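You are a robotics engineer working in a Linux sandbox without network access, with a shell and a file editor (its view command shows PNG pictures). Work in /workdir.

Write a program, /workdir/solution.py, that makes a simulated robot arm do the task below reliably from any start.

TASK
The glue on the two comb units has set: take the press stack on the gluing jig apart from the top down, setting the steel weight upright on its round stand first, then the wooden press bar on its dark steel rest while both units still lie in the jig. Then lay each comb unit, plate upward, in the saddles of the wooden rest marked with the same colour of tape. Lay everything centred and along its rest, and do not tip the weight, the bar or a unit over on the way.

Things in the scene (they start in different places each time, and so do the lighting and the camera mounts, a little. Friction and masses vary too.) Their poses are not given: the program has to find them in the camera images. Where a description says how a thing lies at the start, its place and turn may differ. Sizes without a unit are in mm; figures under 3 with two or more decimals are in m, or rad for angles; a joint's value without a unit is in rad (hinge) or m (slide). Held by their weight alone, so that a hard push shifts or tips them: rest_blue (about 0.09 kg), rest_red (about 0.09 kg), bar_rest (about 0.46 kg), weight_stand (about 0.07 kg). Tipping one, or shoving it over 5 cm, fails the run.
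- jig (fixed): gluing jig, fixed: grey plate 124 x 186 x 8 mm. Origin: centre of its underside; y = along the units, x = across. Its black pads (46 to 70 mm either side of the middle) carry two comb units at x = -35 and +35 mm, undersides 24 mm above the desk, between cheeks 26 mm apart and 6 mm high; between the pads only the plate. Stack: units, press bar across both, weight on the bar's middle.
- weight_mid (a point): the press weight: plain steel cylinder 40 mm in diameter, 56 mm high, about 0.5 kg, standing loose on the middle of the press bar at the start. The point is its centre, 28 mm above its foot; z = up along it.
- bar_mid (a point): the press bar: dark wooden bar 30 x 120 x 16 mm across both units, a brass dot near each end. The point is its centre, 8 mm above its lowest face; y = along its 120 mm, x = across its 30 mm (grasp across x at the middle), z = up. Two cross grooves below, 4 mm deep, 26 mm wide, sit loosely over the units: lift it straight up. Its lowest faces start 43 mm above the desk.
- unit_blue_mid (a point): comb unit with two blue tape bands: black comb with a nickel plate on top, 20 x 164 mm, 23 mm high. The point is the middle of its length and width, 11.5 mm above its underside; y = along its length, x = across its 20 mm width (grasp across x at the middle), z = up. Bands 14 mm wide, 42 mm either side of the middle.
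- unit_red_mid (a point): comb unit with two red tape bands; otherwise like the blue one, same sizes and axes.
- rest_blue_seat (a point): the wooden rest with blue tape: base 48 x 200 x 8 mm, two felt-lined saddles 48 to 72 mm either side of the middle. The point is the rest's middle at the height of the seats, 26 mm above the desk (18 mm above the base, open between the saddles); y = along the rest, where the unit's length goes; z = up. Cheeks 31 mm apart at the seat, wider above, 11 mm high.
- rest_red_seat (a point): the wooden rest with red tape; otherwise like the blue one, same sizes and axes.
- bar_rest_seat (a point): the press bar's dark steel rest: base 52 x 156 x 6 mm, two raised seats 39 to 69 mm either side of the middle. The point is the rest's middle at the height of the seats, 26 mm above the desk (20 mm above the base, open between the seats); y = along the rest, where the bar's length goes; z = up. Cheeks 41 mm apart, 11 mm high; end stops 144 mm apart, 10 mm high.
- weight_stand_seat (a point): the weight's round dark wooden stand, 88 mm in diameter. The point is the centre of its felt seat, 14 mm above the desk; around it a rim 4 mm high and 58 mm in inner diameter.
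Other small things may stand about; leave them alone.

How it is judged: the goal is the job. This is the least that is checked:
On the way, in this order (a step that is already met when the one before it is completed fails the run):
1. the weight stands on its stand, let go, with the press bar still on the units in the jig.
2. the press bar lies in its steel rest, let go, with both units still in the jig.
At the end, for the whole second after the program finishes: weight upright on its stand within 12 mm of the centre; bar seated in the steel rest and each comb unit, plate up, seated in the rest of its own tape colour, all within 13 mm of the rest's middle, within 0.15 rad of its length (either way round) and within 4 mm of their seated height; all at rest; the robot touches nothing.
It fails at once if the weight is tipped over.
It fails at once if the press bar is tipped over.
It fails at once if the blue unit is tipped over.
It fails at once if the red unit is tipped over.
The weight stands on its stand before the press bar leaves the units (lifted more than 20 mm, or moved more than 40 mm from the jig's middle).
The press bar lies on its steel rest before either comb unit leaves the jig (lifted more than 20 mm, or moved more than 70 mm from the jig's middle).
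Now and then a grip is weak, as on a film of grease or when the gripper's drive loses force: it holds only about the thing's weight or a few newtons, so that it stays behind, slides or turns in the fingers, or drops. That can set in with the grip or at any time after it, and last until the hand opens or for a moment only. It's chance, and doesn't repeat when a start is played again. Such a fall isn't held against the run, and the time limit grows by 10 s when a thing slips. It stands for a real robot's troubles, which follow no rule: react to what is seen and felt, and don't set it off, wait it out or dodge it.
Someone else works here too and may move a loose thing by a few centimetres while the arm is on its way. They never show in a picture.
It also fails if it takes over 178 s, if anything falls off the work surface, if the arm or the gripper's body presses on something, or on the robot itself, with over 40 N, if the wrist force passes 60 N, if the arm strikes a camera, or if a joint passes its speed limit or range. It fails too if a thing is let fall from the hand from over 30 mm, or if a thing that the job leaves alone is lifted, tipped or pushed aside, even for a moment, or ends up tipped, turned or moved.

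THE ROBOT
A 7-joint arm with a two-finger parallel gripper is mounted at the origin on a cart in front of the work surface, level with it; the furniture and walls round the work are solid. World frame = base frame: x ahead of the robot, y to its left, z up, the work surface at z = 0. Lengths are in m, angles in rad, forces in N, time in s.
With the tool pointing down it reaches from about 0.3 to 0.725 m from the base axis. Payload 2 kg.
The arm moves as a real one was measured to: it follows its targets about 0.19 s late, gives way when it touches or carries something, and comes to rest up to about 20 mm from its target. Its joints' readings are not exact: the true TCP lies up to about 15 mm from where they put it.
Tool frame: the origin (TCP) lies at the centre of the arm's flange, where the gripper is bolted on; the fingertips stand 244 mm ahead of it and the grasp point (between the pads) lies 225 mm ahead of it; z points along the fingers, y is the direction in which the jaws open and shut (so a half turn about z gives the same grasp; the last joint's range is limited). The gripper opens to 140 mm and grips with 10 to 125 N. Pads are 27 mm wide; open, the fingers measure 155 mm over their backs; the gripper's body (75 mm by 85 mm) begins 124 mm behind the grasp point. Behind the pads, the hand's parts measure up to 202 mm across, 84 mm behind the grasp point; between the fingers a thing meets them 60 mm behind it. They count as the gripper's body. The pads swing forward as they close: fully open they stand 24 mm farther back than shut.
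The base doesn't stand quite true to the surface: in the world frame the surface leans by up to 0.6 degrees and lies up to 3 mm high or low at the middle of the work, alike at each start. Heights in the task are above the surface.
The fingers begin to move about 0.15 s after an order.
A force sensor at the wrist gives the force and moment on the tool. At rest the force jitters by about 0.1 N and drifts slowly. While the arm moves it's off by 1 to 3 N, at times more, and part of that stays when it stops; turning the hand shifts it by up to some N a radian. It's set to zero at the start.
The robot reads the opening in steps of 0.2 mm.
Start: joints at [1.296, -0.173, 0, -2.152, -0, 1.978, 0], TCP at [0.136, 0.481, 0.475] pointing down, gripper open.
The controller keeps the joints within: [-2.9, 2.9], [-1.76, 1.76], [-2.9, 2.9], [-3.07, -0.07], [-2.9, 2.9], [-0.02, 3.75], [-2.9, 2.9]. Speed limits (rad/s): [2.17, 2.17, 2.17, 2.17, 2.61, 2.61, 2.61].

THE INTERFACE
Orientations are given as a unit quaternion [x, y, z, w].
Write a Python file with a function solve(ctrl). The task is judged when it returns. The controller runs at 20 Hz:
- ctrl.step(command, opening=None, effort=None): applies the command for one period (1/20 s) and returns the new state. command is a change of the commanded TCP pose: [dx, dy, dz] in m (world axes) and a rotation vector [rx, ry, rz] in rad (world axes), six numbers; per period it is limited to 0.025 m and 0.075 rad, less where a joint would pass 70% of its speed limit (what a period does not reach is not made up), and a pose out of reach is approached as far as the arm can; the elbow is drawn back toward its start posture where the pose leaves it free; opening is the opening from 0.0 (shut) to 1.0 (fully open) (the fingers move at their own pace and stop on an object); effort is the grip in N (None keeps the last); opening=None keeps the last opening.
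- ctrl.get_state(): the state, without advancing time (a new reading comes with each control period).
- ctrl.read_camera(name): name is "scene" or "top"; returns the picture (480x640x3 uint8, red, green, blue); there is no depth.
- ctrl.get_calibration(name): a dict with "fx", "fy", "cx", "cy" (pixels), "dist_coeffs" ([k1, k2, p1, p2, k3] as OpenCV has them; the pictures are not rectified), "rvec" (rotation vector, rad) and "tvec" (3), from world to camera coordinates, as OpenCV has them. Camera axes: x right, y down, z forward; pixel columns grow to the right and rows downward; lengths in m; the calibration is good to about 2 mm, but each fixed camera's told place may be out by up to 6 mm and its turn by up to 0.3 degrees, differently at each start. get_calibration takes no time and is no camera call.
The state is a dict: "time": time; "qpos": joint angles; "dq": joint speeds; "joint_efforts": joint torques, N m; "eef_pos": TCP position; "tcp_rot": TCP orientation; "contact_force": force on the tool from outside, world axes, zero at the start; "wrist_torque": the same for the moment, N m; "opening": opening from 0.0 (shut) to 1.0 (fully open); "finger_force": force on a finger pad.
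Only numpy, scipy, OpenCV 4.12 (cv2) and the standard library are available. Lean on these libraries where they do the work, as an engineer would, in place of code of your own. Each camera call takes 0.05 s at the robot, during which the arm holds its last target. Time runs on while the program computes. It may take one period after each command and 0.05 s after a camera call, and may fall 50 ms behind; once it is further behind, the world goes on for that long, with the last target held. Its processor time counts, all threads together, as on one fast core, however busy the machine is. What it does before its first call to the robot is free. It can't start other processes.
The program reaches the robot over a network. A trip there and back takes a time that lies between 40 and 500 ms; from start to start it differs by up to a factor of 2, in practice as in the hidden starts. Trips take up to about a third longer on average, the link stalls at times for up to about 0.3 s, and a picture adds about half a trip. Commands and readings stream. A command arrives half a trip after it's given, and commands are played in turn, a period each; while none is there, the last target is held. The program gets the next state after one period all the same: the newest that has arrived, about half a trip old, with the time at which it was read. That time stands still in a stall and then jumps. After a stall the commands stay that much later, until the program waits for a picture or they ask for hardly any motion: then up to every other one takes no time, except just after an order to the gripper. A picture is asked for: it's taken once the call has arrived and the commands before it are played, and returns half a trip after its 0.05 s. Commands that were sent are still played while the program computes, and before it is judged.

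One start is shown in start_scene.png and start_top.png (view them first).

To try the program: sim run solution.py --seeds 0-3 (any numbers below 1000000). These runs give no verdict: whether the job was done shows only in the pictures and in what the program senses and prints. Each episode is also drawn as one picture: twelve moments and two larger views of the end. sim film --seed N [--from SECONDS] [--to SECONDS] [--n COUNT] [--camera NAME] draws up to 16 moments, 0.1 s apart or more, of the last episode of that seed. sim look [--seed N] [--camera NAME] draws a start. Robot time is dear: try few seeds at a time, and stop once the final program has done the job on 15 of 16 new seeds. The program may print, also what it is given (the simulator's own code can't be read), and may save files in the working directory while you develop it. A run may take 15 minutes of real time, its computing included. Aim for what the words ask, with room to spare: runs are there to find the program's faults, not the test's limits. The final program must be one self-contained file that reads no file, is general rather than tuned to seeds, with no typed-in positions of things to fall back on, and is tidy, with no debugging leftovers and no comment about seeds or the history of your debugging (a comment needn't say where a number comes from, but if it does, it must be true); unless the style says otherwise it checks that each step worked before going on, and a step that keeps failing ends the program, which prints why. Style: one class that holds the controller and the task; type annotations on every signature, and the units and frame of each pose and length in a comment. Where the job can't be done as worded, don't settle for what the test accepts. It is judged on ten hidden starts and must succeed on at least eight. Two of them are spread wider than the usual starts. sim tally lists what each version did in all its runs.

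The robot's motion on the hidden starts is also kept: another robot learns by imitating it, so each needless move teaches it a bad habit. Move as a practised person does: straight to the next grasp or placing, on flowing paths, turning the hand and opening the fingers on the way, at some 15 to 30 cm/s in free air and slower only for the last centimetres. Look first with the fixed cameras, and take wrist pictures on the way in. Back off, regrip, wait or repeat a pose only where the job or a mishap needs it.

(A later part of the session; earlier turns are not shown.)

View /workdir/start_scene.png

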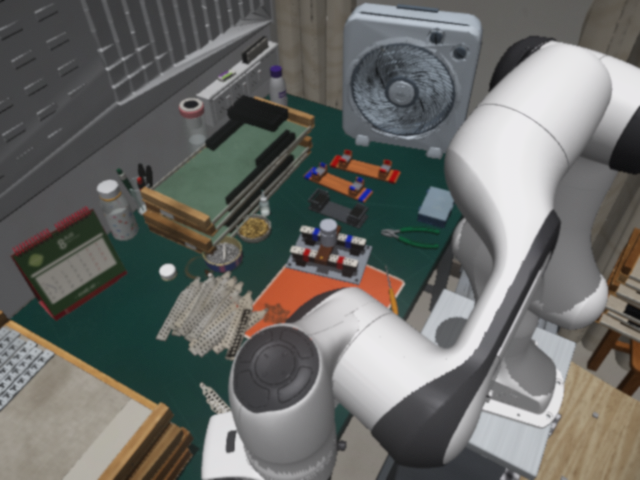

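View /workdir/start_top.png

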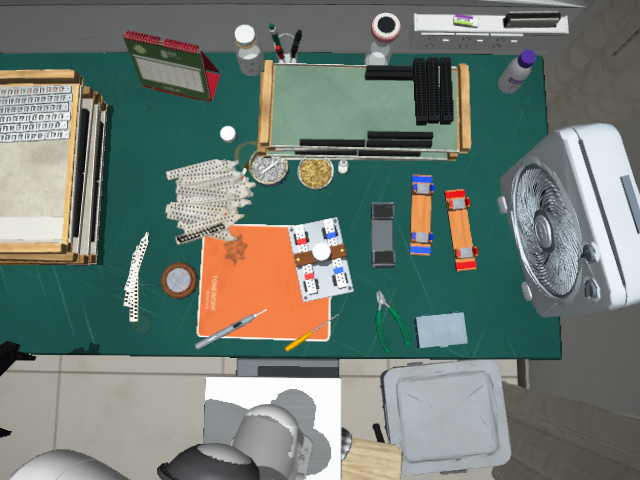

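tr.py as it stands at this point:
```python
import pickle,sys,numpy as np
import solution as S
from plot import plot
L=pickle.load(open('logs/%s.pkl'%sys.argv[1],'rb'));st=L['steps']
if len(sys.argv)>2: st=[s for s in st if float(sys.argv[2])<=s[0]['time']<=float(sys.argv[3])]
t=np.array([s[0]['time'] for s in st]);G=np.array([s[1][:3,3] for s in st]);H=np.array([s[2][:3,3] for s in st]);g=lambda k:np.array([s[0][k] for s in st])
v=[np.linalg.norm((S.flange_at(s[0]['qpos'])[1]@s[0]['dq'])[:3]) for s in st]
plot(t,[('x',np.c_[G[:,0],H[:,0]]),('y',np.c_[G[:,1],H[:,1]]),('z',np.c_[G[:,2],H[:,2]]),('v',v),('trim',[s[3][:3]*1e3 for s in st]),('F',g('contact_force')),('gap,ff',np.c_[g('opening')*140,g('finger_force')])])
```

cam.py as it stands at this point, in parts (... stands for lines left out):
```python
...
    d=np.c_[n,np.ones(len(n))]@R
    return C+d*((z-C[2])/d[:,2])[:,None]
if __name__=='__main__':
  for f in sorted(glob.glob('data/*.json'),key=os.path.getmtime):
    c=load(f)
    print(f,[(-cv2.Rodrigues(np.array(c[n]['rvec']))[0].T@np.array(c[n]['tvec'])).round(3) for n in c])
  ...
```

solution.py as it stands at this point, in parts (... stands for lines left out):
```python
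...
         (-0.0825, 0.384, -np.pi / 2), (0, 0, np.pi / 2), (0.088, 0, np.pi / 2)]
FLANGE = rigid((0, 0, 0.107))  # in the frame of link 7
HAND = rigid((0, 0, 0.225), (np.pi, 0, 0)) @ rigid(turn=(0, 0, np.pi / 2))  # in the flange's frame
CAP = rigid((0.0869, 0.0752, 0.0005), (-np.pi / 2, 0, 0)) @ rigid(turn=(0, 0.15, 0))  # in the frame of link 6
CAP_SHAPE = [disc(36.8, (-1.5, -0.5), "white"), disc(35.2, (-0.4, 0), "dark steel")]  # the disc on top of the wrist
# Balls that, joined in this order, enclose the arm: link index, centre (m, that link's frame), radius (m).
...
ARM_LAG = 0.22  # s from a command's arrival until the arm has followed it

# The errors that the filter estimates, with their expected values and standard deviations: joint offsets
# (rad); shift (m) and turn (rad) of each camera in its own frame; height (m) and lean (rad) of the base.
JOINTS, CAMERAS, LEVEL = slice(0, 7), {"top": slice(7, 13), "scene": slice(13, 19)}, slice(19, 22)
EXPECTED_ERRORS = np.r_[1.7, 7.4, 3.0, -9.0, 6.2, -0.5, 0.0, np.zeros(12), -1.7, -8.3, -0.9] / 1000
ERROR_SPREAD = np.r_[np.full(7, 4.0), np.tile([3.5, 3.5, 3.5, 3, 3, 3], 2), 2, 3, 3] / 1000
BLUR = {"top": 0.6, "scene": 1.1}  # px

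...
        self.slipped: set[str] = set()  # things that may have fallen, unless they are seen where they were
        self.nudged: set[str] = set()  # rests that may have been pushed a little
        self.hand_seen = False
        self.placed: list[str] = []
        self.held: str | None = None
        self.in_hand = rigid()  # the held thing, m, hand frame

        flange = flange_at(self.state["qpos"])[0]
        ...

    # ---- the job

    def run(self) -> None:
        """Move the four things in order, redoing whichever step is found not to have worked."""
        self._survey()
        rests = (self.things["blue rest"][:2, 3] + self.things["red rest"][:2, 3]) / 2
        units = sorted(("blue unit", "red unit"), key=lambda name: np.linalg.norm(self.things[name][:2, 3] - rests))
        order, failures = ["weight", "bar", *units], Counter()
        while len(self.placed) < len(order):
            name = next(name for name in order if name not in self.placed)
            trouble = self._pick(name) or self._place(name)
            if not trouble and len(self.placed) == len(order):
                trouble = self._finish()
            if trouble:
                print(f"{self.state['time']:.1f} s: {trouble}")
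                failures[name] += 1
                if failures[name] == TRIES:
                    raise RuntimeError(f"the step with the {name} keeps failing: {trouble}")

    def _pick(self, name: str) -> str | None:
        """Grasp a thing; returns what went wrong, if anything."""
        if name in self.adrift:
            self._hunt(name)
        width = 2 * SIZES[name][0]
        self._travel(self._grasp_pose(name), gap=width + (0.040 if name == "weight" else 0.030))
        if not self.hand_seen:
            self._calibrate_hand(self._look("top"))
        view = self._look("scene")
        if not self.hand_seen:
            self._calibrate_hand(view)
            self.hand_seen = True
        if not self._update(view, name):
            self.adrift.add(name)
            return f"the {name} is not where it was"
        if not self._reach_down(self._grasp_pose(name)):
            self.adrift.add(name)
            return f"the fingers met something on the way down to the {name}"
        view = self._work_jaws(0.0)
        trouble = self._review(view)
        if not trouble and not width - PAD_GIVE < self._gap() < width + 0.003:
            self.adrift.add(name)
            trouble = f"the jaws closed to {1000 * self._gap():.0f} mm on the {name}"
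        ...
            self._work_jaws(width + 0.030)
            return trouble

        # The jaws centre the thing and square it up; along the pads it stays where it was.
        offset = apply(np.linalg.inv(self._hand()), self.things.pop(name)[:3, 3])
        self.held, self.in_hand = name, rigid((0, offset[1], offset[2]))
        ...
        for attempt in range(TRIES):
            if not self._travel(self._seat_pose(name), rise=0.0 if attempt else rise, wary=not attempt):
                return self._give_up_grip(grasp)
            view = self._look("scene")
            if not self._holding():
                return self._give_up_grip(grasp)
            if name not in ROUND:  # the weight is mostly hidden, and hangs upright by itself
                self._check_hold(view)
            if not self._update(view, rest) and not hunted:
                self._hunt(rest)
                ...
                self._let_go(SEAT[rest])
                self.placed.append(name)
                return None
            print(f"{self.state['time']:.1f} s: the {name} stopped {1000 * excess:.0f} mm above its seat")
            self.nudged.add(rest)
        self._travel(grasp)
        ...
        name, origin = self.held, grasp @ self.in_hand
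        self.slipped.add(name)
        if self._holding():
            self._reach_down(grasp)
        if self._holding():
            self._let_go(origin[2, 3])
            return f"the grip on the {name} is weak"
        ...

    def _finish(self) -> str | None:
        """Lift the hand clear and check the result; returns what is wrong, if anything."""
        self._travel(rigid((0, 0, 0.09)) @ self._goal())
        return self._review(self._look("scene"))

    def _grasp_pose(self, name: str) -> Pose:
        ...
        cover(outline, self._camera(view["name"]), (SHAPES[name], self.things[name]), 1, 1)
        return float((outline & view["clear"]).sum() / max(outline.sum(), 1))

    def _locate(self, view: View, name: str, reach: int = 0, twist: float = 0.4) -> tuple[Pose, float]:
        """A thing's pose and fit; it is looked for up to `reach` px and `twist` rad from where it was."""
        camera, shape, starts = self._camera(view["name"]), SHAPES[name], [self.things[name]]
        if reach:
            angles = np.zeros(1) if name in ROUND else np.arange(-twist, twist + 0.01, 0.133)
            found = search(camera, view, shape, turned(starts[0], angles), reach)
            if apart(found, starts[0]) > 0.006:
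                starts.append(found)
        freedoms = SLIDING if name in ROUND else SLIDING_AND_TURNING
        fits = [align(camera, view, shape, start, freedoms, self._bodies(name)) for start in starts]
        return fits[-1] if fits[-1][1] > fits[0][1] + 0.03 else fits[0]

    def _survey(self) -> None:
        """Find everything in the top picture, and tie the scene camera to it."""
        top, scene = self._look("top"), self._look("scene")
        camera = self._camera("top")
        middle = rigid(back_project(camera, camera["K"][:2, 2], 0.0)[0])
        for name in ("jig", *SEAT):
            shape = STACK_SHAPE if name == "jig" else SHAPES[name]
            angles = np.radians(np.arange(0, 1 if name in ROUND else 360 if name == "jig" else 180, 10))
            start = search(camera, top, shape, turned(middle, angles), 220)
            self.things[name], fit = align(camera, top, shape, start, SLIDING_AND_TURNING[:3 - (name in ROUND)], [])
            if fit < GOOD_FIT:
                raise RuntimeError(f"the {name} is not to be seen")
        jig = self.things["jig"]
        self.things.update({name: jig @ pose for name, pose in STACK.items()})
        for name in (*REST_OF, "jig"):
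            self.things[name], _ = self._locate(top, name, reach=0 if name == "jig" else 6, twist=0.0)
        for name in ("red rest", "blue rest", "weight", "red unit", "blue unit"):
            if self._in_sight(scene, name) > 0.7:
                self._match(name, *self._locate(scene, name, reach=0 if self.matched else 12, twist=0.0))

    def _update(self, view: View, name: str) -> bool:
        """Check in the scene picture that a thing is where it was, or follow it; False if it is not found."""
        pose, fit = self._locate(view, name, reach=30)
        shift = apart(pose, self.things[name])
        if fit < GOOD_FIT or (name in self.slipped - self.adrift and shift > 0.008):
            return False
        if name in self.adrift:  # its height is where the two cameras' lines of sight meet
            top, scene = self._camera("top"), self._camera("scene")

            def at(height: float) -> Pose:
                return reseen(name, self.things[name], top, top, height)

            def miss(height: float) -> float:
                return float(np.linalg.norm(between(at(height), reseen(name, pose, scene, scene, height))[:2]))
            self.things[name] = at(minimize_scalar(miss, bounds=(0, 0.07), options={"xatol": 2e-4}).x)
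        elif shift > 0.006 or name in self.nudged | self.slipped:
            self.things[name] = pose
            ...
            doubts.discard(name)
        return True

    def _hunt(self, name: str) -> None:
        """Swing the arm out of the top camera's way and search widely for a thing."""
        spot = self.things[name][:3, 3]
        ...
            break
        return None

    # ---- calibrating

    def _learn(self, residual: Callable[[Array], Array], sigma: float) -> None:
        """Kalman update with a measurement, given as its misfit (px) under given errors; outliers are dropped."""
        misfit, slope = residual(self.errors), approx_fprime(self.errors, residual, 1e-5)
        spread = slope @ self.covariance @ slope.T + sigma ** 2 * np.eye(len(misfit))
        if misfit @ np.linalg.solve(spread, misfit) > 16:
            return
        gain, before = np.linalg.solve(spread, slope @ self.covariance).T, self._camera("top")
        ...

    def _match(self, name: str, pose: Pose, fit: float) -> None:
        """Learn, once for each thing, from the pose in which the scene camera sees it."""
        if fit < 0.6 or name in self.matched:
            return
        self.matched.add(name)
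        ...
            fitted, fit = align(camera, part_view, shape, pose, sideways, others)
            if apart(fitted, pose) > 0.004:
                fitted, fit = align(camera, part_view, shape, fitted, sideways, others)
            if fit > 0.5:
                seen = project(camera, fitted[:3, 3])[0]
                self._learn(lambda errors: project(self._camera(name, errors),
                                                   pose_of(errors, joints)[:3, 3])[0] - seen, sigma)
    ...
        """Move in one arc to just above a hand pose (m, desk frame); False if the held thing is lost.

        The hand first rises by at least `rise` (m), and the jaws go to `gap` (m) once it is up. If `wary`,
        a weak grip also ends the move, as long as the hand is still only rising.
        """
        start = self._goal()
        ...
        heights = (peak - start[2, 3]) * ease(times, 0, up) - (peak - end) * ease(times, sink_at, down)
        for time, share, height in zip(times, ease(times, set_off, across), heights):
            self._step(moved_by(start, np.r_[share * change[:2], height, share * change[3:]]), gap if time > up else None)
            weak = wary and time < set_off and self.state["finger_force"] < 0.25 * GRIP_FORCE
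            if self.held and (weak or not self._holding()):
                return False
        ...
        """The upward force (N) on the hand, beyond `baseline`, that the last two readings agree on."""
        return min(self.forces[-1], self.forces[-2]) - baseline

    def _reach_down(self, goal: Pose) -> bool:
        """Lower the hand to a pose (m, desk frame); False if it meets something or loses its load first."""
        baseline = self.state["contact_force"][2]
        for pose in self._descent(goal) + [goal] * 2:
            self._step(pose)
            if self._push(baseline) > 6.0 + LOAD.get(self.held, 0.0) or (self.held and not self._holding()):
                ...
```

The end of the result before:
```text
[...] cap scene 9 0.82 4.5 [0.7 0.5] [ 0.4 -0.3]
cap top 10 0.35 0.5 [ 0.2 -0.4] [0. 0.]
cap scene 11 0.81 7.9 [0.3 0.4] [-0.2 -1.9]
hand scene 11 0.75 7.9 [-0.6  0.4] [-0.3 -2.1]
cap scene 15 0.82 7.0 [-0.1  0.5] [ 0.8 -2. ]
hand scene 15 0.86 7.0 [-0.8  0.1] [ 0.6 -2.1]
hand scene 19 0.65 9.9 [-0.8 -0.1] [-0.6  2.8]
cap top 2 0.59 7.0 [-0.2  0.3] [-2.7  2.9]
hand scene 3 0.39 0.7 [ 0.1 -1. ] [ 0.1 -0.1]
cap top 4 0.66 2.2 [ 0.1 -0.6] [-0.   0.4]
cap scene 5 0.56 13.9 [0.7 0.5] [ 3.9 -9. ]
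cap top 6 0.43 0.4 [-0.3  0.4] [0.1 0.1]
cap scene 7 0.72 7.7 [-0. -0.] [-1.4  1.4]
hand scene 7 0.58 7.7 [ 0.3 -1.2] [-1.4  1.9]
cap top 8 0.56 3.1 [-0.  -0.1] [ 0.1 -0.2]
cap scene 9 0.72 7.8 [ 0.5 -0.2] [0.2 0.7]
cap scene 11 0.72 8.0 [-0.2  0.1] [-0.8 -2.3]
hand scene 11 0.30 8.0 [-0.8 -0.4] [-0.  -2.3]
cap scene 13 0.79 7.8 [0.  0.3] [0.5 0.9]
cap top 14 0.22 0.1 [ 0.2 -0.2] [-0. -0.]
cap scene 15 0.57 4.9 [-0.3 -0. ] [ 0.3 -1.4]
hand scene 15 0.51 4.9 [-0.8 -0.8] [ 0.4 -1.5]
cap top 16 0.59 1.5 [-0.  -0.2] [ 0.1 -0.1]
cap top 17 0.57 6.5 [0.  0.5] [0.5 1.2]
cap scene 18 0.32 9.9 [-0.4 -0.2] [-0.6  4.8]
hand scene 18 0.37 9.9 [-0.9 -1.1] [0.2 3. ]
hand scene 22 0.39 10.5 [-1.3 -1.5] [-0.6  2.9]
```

```bash
cd /workdir; python3 -c "
import pickle,numpy as np
np.set_printoptions(precision=3,suppress=True)
for f,T in (('83607',9.3),('91970',2.9)):
  L=pickle.load(open('logs/%s.pkl'%f,'rb'));s=min(L['steps'],key=lambda s:abs(s[0]['time']-T));print(s[0]['time'],s[2][:3,3],L['views'][2]['things']['stand'][:3,3],[round(v['state']['time'],1) for v in L['views']][:8])
"; grep -E "locate scene (stand|bar rest|red rest|blue rest)" logs/*.txt | grep -v " 0\.[0-9]    loc"; grep -h -A22 "38.[0-9] " logs/91855.txt | head -30; python3 tr.py 91855 30 50
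```

View /workdir/pics/film_26_5.png

View /workdir/p.png

```text
9.3 [0.437 0.09  0.133] [ 0.41   0.243 -0.   ] [0.3, 0.6, 5.3, 5.6, 7.6, 10.1, 12.4, 14.8]
2.8833 [0.223 0.341 0.215] [ 0.409  0.228 -0.   ] [0.2, 0.5, 4.8, 5.1, 7.2, 9.6, 11.9, 14.2]
logs/17662.txt:  9.7    locate scene stand fit 0.90 d [0.5 1.6 0. ]
logs/17662.txt: 19.4    locate scene bar rest fit 0.75 d [-0.  -0.5 -3. ]
logs/17662.txt: 29.2    locate scene red rest fit 0.94 d [ 0.1 -0.2  1.9]
logs/17662.txt: 38.5    locate scene blue rest fit 0.88 d [-0.2  0.3  5. ]
logs/17662.txt: 41.9    locate scene blue rest fit 0.86 d [ 0.1 -0.7  5.7]
logs/83607.txt: 10.1    locate scene stand fit 0.88 d [17.8 -8.7  0. ]
logs/83607.txt: 19.2    locate scene bar rest fit 0.87 d [-0.1 -0.4  0.1]
logs/83607.txt: 28.0    locate scene blue rest fit 0.84 d [-0.1  0.3  2.6]
logs/83607.txt: 38.1    locate scene red rest fit 0.95 d [-0.   0.2 -0.3]
logs/83607.txt: 41.5    locate scene red rest fit 0.94 d [ 0.1 -0.6  1.8]
logs/91855.txt: 10.4    locate scene stand fit 0.70 d [-0.4  1.5  0. ]
logs/91855.txt: 20.0    locate scene bar rest fit 0.67 d [ 0.1 -0.5 -8.3]
logs/91855.txt: 29.6    locate scene red rest fit 0.87 d [-0.3  0.2  3.8]
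logs/91855.txt: 45.0    locate scene blue rest fit 0.85 d [ 0.3 -0.5  4.4]
logs/91855.txt: 48.7    locate scene blue rest fit 0.85 d [ 0.3 -0.6  8.3]
logs/91970.txt:  9.6    locate scene stand fit 0.92 d [-12.   23.1   0. ]
logs/91970.txt: 19.2    locate scene bar rest fit 0.88 d [ 0.4 -0.6 -8.9]
logs/91970.txt: 27.3    locate scene blue rest fit 0.77 d [-0.3  0.1  6.1]
logs/91970.txt: 36.7    locate scene red rest fit 0.92 d [ 0.  -0.3  8.5]
logs/91970.txt: 40.3    locate scene red rest fit 0.92 d [ 0.2 -1.   0.6]
logs/92118.txt: 10.2    locate scene stand fit 0.91 d [-0.   0.1  0. ]
logs/92118.txt: 19.9    locate scene bar rest fit 0.83 d [ 0.5 -1.1 -1.4]
logs/92118.txt: 29.1    locate scene blue rest fit 0.86 d [ 0.1 -0.3  5. ]
logs/92118.txt: 38.2    locate scene red rest fit 0.95 d [ 0.2 -0.7  7.4]
logs/92118.txt: 41.8    locate scene red rest fit 0.95 d [ 0.4 -1.   5.6]
logs/94218.txt: 10.2    locate scene stand fit 0.55 d [0.  1.6 0. ]
logs/94218.txt: 19.9    locate scene bar rest fit 0.88 d [-0.4 -0.4  1.3]
logs/94218.txt: 28.9    locate scene blue rest fit 0.85 d [-0.   0.2  1.6]
logs/94218.txt: 37.9    locate scene red rest fit 0.94 d [-0.5  0.5  5. ]
logs/94218.txt: 41.7    locate scene red rest fit 0.94 d [-0.5 -0.1  4.2]
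 27.3 jaws 18.0 ff 38.9 F [ 1.9 -0.8 -0.2]
 27.3    locate top bar fit 0.94 d [-0.3  2.3 13. ]
 27.3    locate top bar rest fit 0.83 d [-0.1 -0.   0.2]
 29.6 look scene #13 err [-1.7 -1.9 -1.1 -3.9 -2.6 -4.8]
 29.6    hold fit 0.79 [ -2.    6.6  -1.5  -0.9   2.  -10. ]
 29.6    locate scene red rest fit 0.87 d [-0.3  0.2  3.8]
 31.3 set_down red unit err [0.3 1.5 0.3 2.  0.8 0.9]
 31.9 look top #14 err [ 0.5  0.8  0.   1.8 -1.3 -0.3]
 31.9 jaws 49.9 ff 0.0 F [ 1.1 -0.5  0.1]
 34.3 look scene #15 err [-1.9 -0.5  1.8 -7.8  1.5  9.5]
 34.3    locate scene blue unit fit 0.91 d [-0.6 -0.4  4.2]
 35.7 reach_down True err [-0.3 -0.6 11.5  2.   0.7 -1. ]
 36.3 look top #16 err [ 0.2  0.3 -0.8  1.8  2.1 -0.2]
 36.3    learn [-0.   0.3] -> [-0.   0.2]
 36.3 jaws 18.0 ff 39.1 F [ 2.1 -0.1  1.1]
 36.3    locate top red unit fit 0.96 d [ 1.5  0.8 10. ]
 36.3    locate top red rest fit 0.88 d [ 0.1 -0.1  0.1]
 38.0 reach_down True err [-0.4 -0.4 17.5 -2.  -2.7 -0.1]
 38.8 look top #17 err [ 0.   0.2 -5.8  0.3 -0.9 -0.3]
 38.8    learn [-0.1 -0.5] -> [-0.1 -0.4]
 38.8 jaws 49.7 ff 0.0 F [ 1.3 -0.9  0.1]
 39.7 look scene #18 err [ 0.1 -0.4 -0.1 -1.6 -0.2  0.2]
 39.7    locate scene blue unit fit 0.90 d [-1.2  2.  20.9]
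 41.2 reach_down True err [-0.8  0.3  9.9  1.9  2.3 -8.9]
 41.9 look top #19 err [ 0.   0.2 -2.1  2.6  2.9 -0.7]
 41.9    learn [-0.4  0.3] -> [-0.3  0.3]
 41.9 jaws 18.0 ff 39.0 F [ 0.1 -3.   3.8]
 41.9    locate top red unit fit 0.96 d [ 0.   0.  -0.1]
 41.9    locate top red rest fit 0.94 d [ 0.1 -0.1  0.5]
 45.0 look scene #20 err [-4.3  1.9 -1.2 -0.9 -1.9 -2.2]
```

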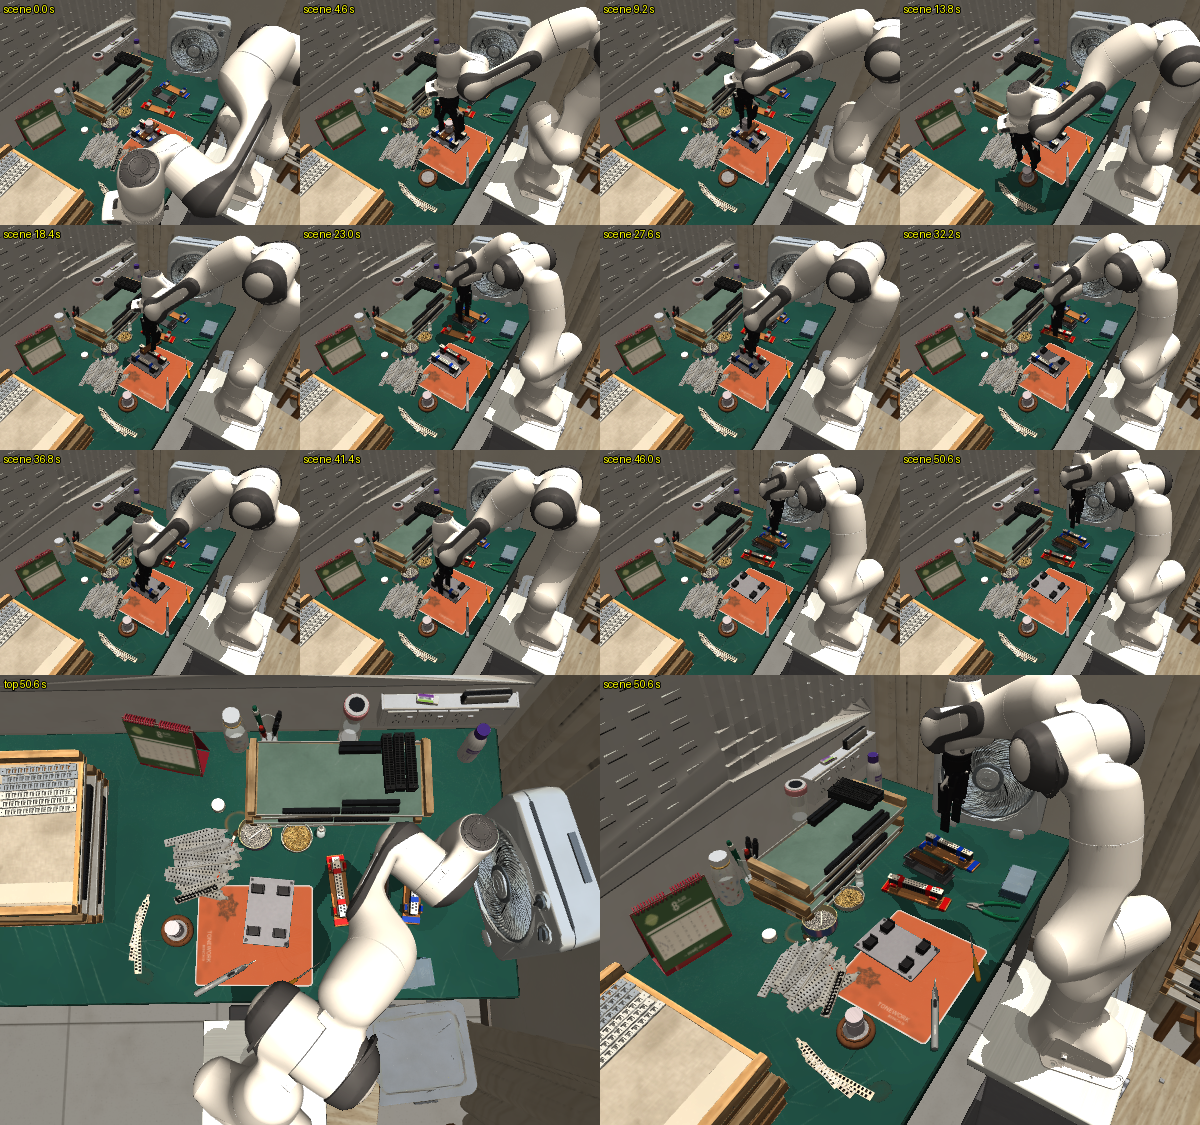

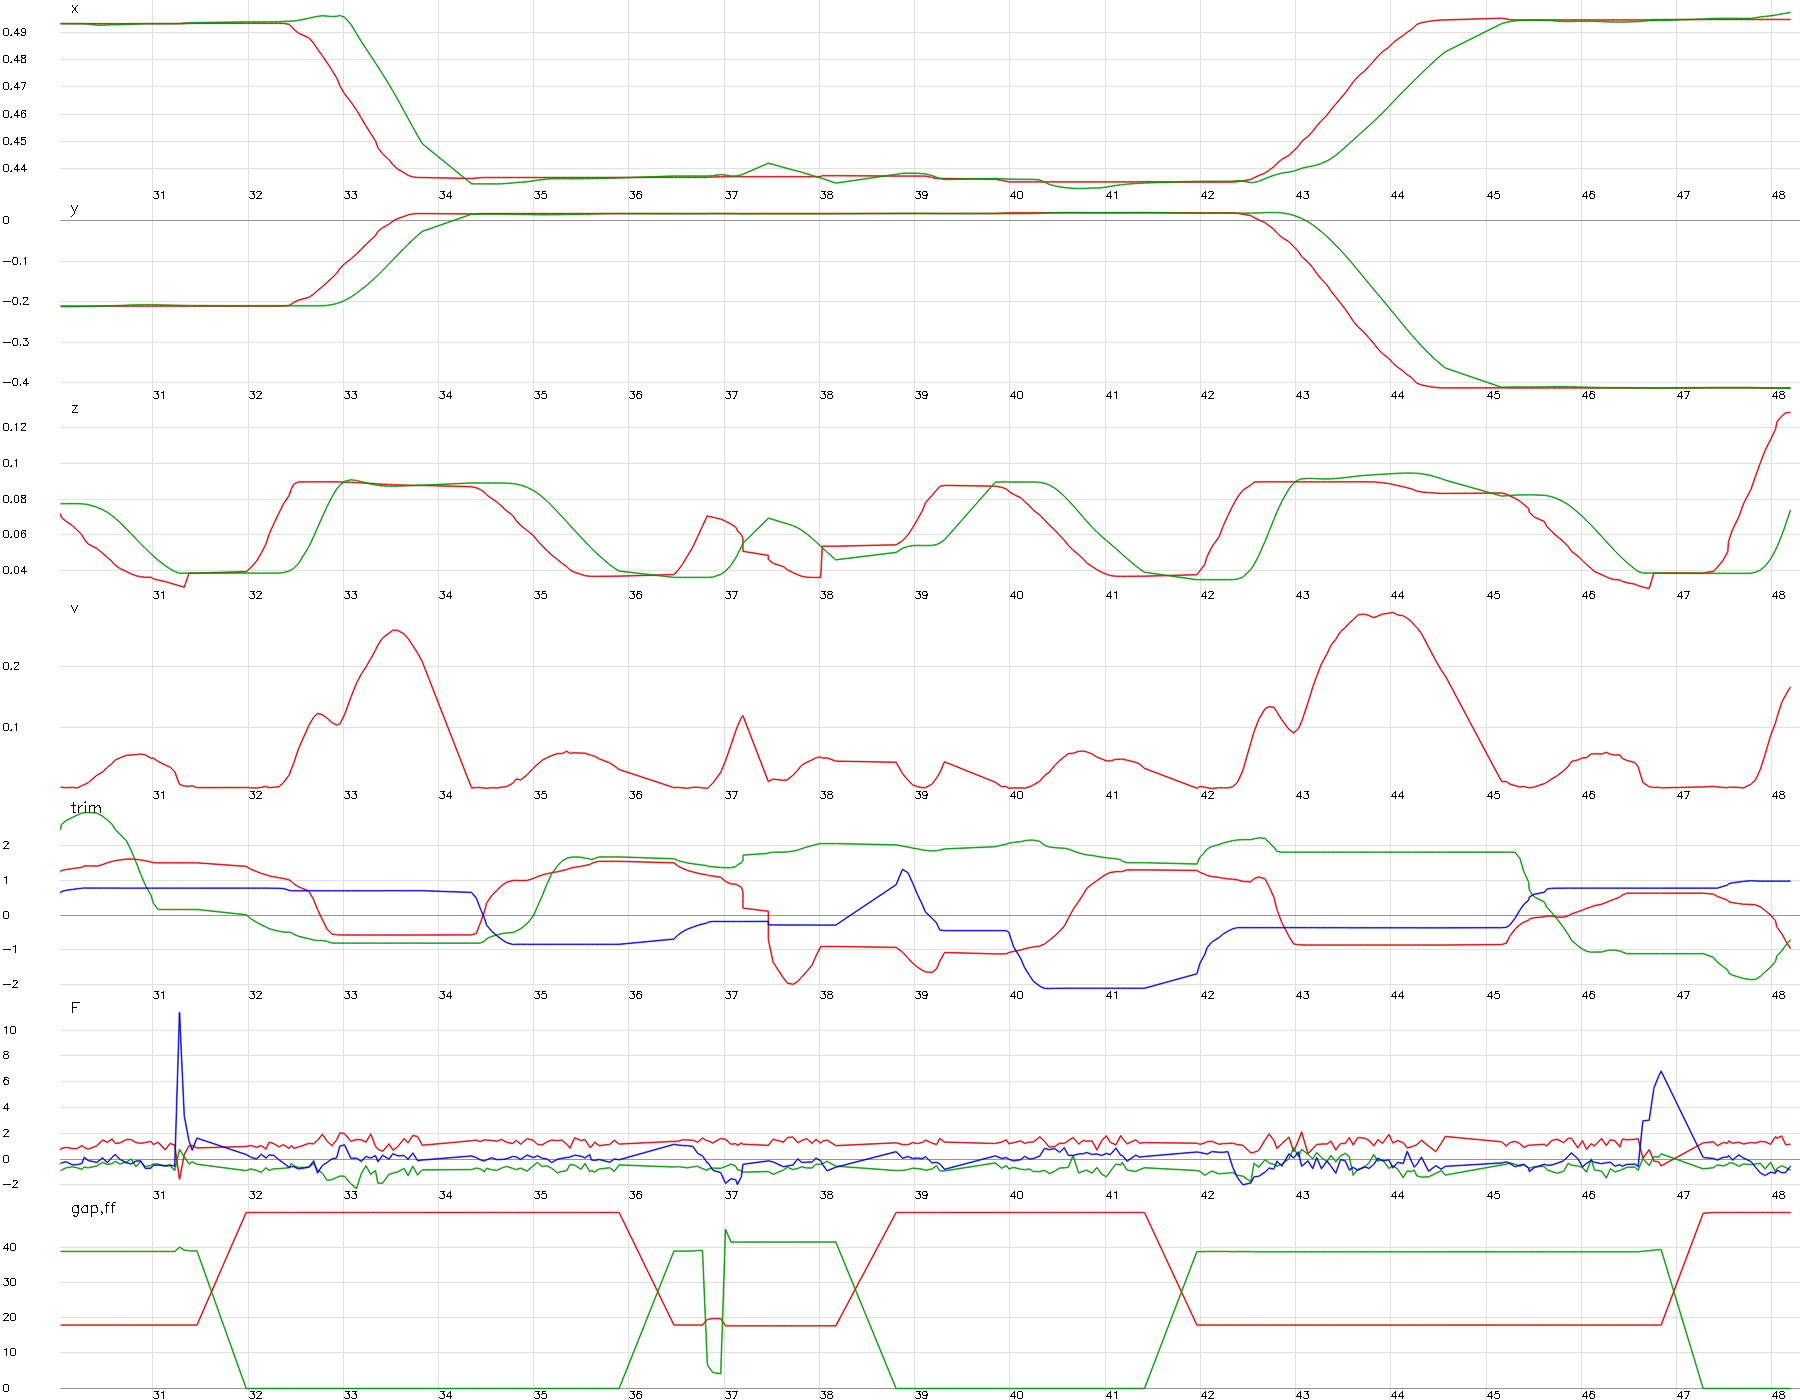

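```bash
cd /workdir; python3 - <<'E'
s=open('solution.py').read()
def rep(a,b,n=1):
    global s
    assert s.count(a)>=1,a
    s=s.replace(a,b)
def block(a,b,new):
    global s
    i=s.index(a);j=s.index(b,i);s=s[:i]+new+s[j:]
rep("np.r_[1.7, 7.4, 3.0, -9.0, 6.2, -0.5, 0.0, np.zeros(12), -1.7, -8.3, -0.9]","np.r_[1.4, 12.4, 7.0, -2.3, 6.3, -7.2, -6.8, np.zeros(12), -2.0, -2.6, -3.1]")
rep("np.r_[np.full(7, 4.0), np.tile([3.5, 3.5, 3.5, 3, 3, 3], 2), 2, 3, 3]","np.r_[np.full(7, 1.5), np.tile([3.5, 3.5, 3.5, 3, 3, 3], 2), 1, 1, 1]")
rep("(0.0869, 0.0752, 0.0005)","(0.0861, 0.0727, 0.0020)")
rep("of the base.\nJOINTS","of the base.\n# The expected values of the arm and base were fitted to pictures and touchdowns from several runs.\nJOINTS")
rep("misfit) > 16","misfit) > 25")
rep("if fit > 0.5:\n                seen","if fit > GOOD_FIT:\n                seen")
block("    def run(self)","    def _pick(",'''    def run(self) -> None:
        """Move the four things in order, redoing whichever step is found not to have worked."""
        self._survey()
        rests = (self.things["blue rest"][:2, 3] + self.things["red rest"][:2, 3]) / 2
        units = sorted(("blue unit", "red unit"), key=lambda name: np.linalg.norm(self.things[name][:2, 3] - rests))
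        order, failures = ["weight", "bar", *units], Counter()
        while due := [name for name in order if name not in self.placed]:
            name = due[0]
            if name in self.adrift and self._seated(self._hunt(name), name):
                self.adrift.discard(name)
                self.placed.append(name)
                self.checked.add(name)
                continue
            trouble = self._pick(name) or self._place(name)
            if not trouble and len(due) == 1:
                trouble = self._finish()
            if trouble:
                self._tell(trouble)
                failures[name] += 1
                if failures[name] == TRIES:
                    raise RuntimeError(f"the step with the {name} keeps failing")

    def _tell(self, news: str) -> None:
        """Print a mishap."""
        print(f"At {self.state['time']:.1f} s {news}.")

''')
rep('''        if name in self.adrift:
            self._hunt(name)
        width''','''        width''')
rep('''        view = self._look("scene")
        if not self.hand_seen:
            self._calibrate_hand(view)
            self.hand_seen = True
        if not self._update(view, name):''','''        scene = self._look("scene")
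        if not self.hand_seen:
            self._calibrate_hand(scene)
            self.hand_seen = True
        if not self._update(scene, name):''')
rep('''        view = self._work_jaws(0.0)
        trouble = self._review(view)
''','''        top = self._work_jaws(0.0)
        trouble = self._review(top) or self._review(scene)
''')
rep('''        # The jaws centre''','''        if self._in_sight(top, REST_OF[name]) > 0.9:  # head for where the rest is now
            pose, fit = self._locate(top, REST_OF[name], reach=25)
            if fit > SURE_FIT:
                self.things[REST_OF[name]] = pose

        # The jaws centre''')
rep("TRIES = 5","SURE_FIT = 0.6  # the same, for a drawing to overrule what was known\nTRIES = 5")
rep("        self.placed: list[str] = []\n","        self.placed: list[str] = []\n        self.checked: set[str] = set()  # placed things that have since been seen on their rests\n")
rep("self._check_hold(view)","self._check_hold(view, tolerance=0.004 if attempt else 0.010)")
rep('''print(f"{self.state['time']:.1f} s: the {name} stopped {1000 * excess:.0f} mm above its seat")''','''self._tell(f"the {name} stopped {1000 * excess:.0f} mm above its seat")''')
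rep('''            self._reach_down(grasp)
        if self._holding():''','''            self._reach_down(grasp, wait=self._trip() + ARM_LAG)
        if self._holding():''')
rep("def _reach_down(self, goal: Pose) -> bool:","def _reach_down(self, goal: Pose, wait: float = 0.1) -> bool:")
rep('''"""Lower the hand to a pose (m, desk frame); False if it meets something or loses its load first."""''','''"""Lower the hand to a pose (m, desk frame) and give it `wait` s to arrive; False if stopped short."""''')
rep("[goal] * 2:","[goal] * round(wait / PERIOD):")
rep("weak = wary and time < set_off and","weak = wary and share * np.linalg.norm(change[:2]) < 0.015 and")
rep("as long as the hand is still only rising.","as long as the hand is still over the place it started from.")
rep('''        self._travel(rigid((0, 0, 0.09)) @ self._goal())
        return self._review(self._look("scene"))''','''        self._travel(rigid((0, 0, 0.09)) @ self._goal())
        return self._review(self._look("scene"))''')
block("    def _locate(","    def _update(",'''    def _locate(self, view: View, name: str, reach: int = 0, twist: float = 0.4) -> tuple[Pose, float]:
        """A thing's pose and fit; if in doubt it is looked for up to `reach` px and `twist` rad away."""
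        camera, shape, known = self._camera(view["name"]), SHAPES[name], self.things[name]
        freedoms, others = SLIDING if name in ROUND else SLIDING_AND_TURNING, self._bodies(name)
        pose, fit = align(camera, view, shape, known, freedoms, others)
        if reach and (fit < 0.75 or apart(pose, known) > 0.004):
            angles = np.zeros(1) if name in ROUND else np.arange(-twist, twist + 0.01, 0.133)
            start = search(camera, view, shape, turned(known, angles), reach)
            other, other_fit = align(camera, view, shape, start, freedoms, others)
            if other_fit > fit + 0.03:
                return other, other_fit
        return pose, fit

    def _discover(self, view: View, name: str, shape: list[Prism], around: Pose, reach: int, sweep: float) -> Pose:
        """Find a shape at any turn up to `sweep` rad within `reach` px of a pose, passing over look-alikes."""
        camera, open_ground, fits = self._camera(view["name"]), view["clear"].copy(), []
        poses = turned(around, np.zeros(1) if name in ROUND else np.arange(0, sweep, np.radians(10)))
        freedoms = SLIDING if name in ROUND else SLIDING_AND_TURNING
        for _ in range(4):
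            start = search(camera, {**view, "clear": open_ground}, shape, poses, reach)
            fits.append(align(camera, view, shape, start, freedoms, self._bodies(name)))
            if fits[-1][1] > SURE_FIT:
                break
            cover(open_ground, camera, (shape, start), 0, 1)
        pose, fit = max(fits, key=lambda entry: entry[1])
        if fit < GOOD_FIT:
            raise RuntimeError(f"the {name} is not to be seen the right way up")
        return pose

    def _survey(self) -> None:
        """Find everything in the top picture, and tie the scene camera to it."""
        top, scene = self._look("top"), self._look("scene")
        camera, reachable = self._camera("top"), np.zeros_like(top["clear"])
        cover(reachable, camera, ([disc(850, (0, 1), "black")], rigid()), 1, 1)
        top["clear"] &= reachable
        middle = rigid(back_project(camera, camera["K"][:2, 2], 0.0)[0])
        jig = self._discover(top, "stack", STACK_SHAPE, middle, 220, 2 * np.pi)
        self.things = {name: jig @ pose for name, pose in STACK.items()}
        for name in (*REST_OF, "jig"):
            self.things[name], _ = self._locate(top, name, reach=0 if name == "jig" else 6, twist=0.0)
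        for name in SEAT:
            self.things[name] = self._discover(top, name, SHAPES[name], middle, 220, np.pi)
        for name in ("red rest", "blue rest", "weight", "red unit", "blue unit"):
            if self._in_sight(scene, name) > 0.7:
                self._match(name, *self._locate(scene, name, reach=0 if self.matched else 12, twist=0.0))

''')
block("    def _hunt(","    # ---- calibrating",'''    def _hunt(self, name: str) -> View:
        """Swing the arm out of the top camera's way and search widely for a thing; returns the picture."""
        known = self.things[name]
        bearing = np.arctan2(known[1, 3], known[0, 3])
        bearing += 0.6 if bearing < 0.25 else -0.7  # rad about the base
        self._travel(rigid((0.45 * np.cos(bearing), 0.45 * np.sin(bearing), 0.15), (0, 0, yaw_of(self._goal()))))
        view, camera = self._look("top"), self._camera("top")
        if name in SEAT:
            self.things[name] = self._discover(view, name, SHAPES[name], known, 56, np.pi)
            return view
        # Drawn above all else it cannot be painted over; then guess that it lies on whatever is under it.
        height = max(pose[2, 3] + SIZES[other][2] for other, pose in self.things.items() if other != name)
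        pose = self._discover(view, name, SHAPES[name], reseen(name, known, camera, camera, min(height, 0.06)), 56, np.pi)
        height = self._tallest(reseen(name, pose, camera, camera, 0.02)[None, :3, 3], SIZES[name][0], without=name)[0]
        self.things[name] = reseen(name, pose, camera, camera, height)
        return view

    def _check_hold(self, view: View, tolerance: float) -> None:
        """See whether the held thing has slid or swung between the pads by more than `tolerance` (m)."""
        name, camera, hand = self.held, self._camera("scene"), true_hand(self.errors, view["joints"])
        shape, others, view = SHAPES[name], self._bodies(), {**view, "clear": view["clear of hand"]}
        pose, fit = align(camera, view, shape, hand @ self.in_hand, SLIPPING, others)
        if fit < SURE_FIT or apart(pose, hand @ self.in_hand) > tolerance:
            for swing in (-0.4, -0.2, 0.0, 0.2, 0.4):
                start = hand @ rigid((0, 0, -0.008), (swing, 0, 0)) @ self.in_hand
                other, other_fit = align(camera, view, shape, start, SLIPPING, others)
                if other_fit > fit + 0.03:
                    pose, fit = other, other_fit
        if fit > SURE_FIT and apart(pose, hand @ self.in_hand) > tolerance:
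            self._tell(f"the {name} has shifted in the fingers")
            self.in_hand = np.linalg.inv(hand) @ pose

    def _seated(self, view: View, name: str) -> bool:
        """Whether a picture shows a thing centred on its rest and along it."""
        rest, camera, known = REST_OF[name], self._camera("top"), self.things[name]
        if np.linalg.norm(known[:2, 3] - self.things[rest][:2, 3]) > 0.05:
            return False
        self.things[name] = reseen(name, known, camera, camera, SEAT[rest])
        pose, fit = self._locate(view, name, reach=20)
        self.things[name] = pose if fit > GOOD_FIT else known
        rest_pose, rest_fit = self._locate(view, rest, reach=20)
        if rest_fit > GOOD_FIT:
            self.things[rest] = rest_pose
        across, along, _ = apply(np.linalg.inv(self.things[rest]), pose[:3, 3])
        skew = abs(np.sin(yaw_of(pose) - yaw_of(self.things[rest])))
        square = name in ROUND or (abs(across) < 0.007 and skew < 0.11)
        return fit > GOOD_FIT and square and np.hypot(across, along) < 0.010

    def _review(self, view: View) -> str | None:
        """Check what was put down and is now in sight; returns what is not seated, which is then due again."""
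        for name in self.placed:
            if name not in self.checked and min(self._in_sight(view, part) for part in (name, REST_OF[name])) > 0.6:
                if not self._seated(view, name):
                    self.placed.remove(name)
                    self.adrift.add(name)
                    return f"the {name} does not look seated on the {REST_OF[name]}"
                self.checked.add(name)
        return None

''')
rep("if fit < 0.6 or name in self.matched","if fit < SURE_FIT or name in self.matched")
open('solution.py','w').write(s)
E
cat > t5.py <<'E'
# survey offline, with altered lighting
import glob,json,sys,time,pickle,numpy as np,cv2,os
import solution as S
np.set_printoptions(precision=1,suppress=True,linewidth=200)
class C:
    def __init__(s,f,fn): s.c=json.load(open(f));s.f=f;s.fn=fn;s.t=0
    def get_state(s): return dict(time=s.t,qpos=np.array([1.296,-.171,0,-2.152,0,1.978,0]),dq=np.zeros(7),opening=1.)
    def get_calibration(s,n): return s.c[n]
    def read_camera(s,n): s.t+=.3;return np.clip(s.fn(cv2.imread(s.f[:-5]+f'_{n}.png')[...,::-1].astype(float)),0,255).astype(np.uint8)
a0=S.align;fits=[]
def al(*a): r=a0(*a);fits.append(r[1]);return r
S.align=al
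fns=dict(plain=lambda i:i,dim=lambda i:i*.55,bright=lambda i:i*1.35,warm=lambda i:i*[1.1,.97,.8],cool=lambda i:i*[.85,.97,1.15],noisy=lambda i:cv2.GaussianBlur(i*.75,(0,0),.8)+np.random.normal(0,4,i.shape))
for f in sorted(glob.glob('data/*.json'))[int(sys.argv[1])::4]:
    out=f
    for k,fn in fns.items():
        fits.clear();t=S.PressStackTask(C(f,fn));t0=time.process_time()
        try: t._survey()
        except RuntimeError as e: out+=' %s:%s'%(k,e);continue
        if k=='plain':ref=t.things;out+=' %.2fs %s\n    '%(time.process_time()-t0,(np.array(fits)*100).astype(int))
        d={n:np.linalg.norm((p-ref[n])[:2,3])*1e3 for n,p in t.things.items()};w=max(d,key=d.get);out+=' %s: %s %.1f m%d|'%(k,w,d[w],len(t.matched))
    print(out)
E
export OMP_NUM_THREADS=1 OPENBLAS_NUM_THREADS=1; for i in 0 1 2 3; do python3 t5.py $i > o$i.txt & done; wait; cat o?.txt
```

```text
data/0_80846.json 1.18s [60 79 79 90 90 90 90 92 95 90 90 95 83 83 93 97 96 96]
     plain: jig 0.0 m5| dim: weight 0.2 m5| bright: weight 0.8 m5| warm: weight 0.2 m5| cool: weight 0.4 m5| noisy: weight 1.0 m5|
data/10_12005.json 1.05s [83 89 88 90 92 93 93 94 91 92 94 97 97 93 98 95 68]
     plain: jig 0.0 m5| dim: stand 0.4 m5| bright: bar 0.5 m5| warm: weight 0.4 m5| cool: bar 0.4 m5| noisy: weight 1.2 m5|
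data/2_97958.json 1.10s [84 76 77 88 88 94 93 94 94 88 92 95 97 97 93 92 95 96]
     plain: jig 0.0 m5| dim: weight 0.2 m5| bright: red rest 0.3 m5| warm: bar rest 0.5 m5| cool: bar 0.2 m5| noisy: bar 0.9 m5|
data/6_5227.json 1.03s [86 95 87 93 94 93 84 93 90 94 96 96 93 97 95 94]
     plain: jig 0.0 m5| dim: jig 0.4 m5| bright: weight 0.5 m5| warm: blue rest 0.2 m5| cool: jig 0.2 m5| noisy: blue rest 0.6 m5|
data/0_80848.json 1.16s [77 70 69 92 92 90 93 91 85 88 93 96 94 94 92 97 95 96]
     plain: jig 0.0 m5| dim: bar 0.2 m5| bright: red rest 0.6 m5| warm: stand 0.4 m5| cool: weight 0.2 m5| noisy: weight 1.3 m5|
data/2_97700.json 1.11s [85 91 66 66 91 92 85 94 92 87 89 95 95 87 96 95 77]
     plain: jig 0.0 m5| dim: bar 0.5 m5| bright: weight 0.4 m5| warm: bar 0.4 m5| cool: weight 0.2 m5| noisy: bar 2.3 m5|
data/6_3356.json 1.00s [86 96 96 93 93 94 94 94 93 94 94 97 97 93 98 92 94]
     plain: jig 0.0 m5| dim: bar rest 0.2 m5| bright: stand 0.4 m5| warm: weight 0.2 m5| cool: weight 0.3 m5| noisy: blue unit 0.3 m5|
data/8_9351.json 1.02s [73 71 76 80 80 91 92 87 86 92 90 95 97 92 96 96]
     plain: jig 0.0 m4| dim: stand 0.3 m4| bright: red rest 0.3 m4| warm: bar 0.2 m4| cool: weight 0.2 m4| noisy: stand 0.9 m4|
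data/10_11424.json 1.17s [75 87 86 89 87 92 92 91 90 87 92 94 94 93 85 96 94 73]
     plain: jig 0.0 m5| dim: bar 0.4 m5| bright: bar 0.7 m5| warm: bar 0.8 m5| cool: bar 0.2 m5| noisy: weight 0.4 m5|
data/2_97871.json 1.06s [75 72 66 88 89 92 94 93 93 93 89 94 96 97 93 72 95]
     plain: jig 0.0 m4| dim: jig 0.4 m4| bright: stand 1.3 m4| warm: jig 0.2 m4| cool: weight 0.5 m4| noisy: weight 1.9 m4|
data/6_4341.json 0.98s [90 97 92 92 94 95 94 93 91 95 97 97 94 97 94 95]
     plain: jig 0.0 m5| dim: stand 0.1 m5| bright: stand 0.4 m5| warm: weight 0.1 m5| cool: weight 0.2 m5| noisy: jig 0.3 m5|
data/10_11825.json 1.14s [80 90 90 89 93 93 94 74 91 92 93 95 95 94 93 96 95]
     plain: jig 0.0 m5| dim: bar rest 0.3 m5| bright: red rest 0.9 m5| warm: weight 0.2 m5| cool: jig 0.2 m5| noisy: weight 0.6 m5|
data/2_97943.json 1.02s [82 93 86 90 91 93 87 94 92 94 94 93 93 97 95 93]
     plain: jig 0.0 m5| dim: jig 0.2 m5| bright: weight 0.8 m5| warm: weight 0.2 m5| cool: stand 0.2 m5| noisy: weight 0.6 m5|
data/6_5214.json 0.94s [90 95 89 90 92 93 95 94 90 95 96 96 92 96 95 95]
     plain: jig 0.0 m5| dim: jig 0.3 m5| bright: blue unit 0.4 m5| warm: stand 0.2 m5| cool: weight 0.4 m5| noisy: bar 1.3 m5|
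```

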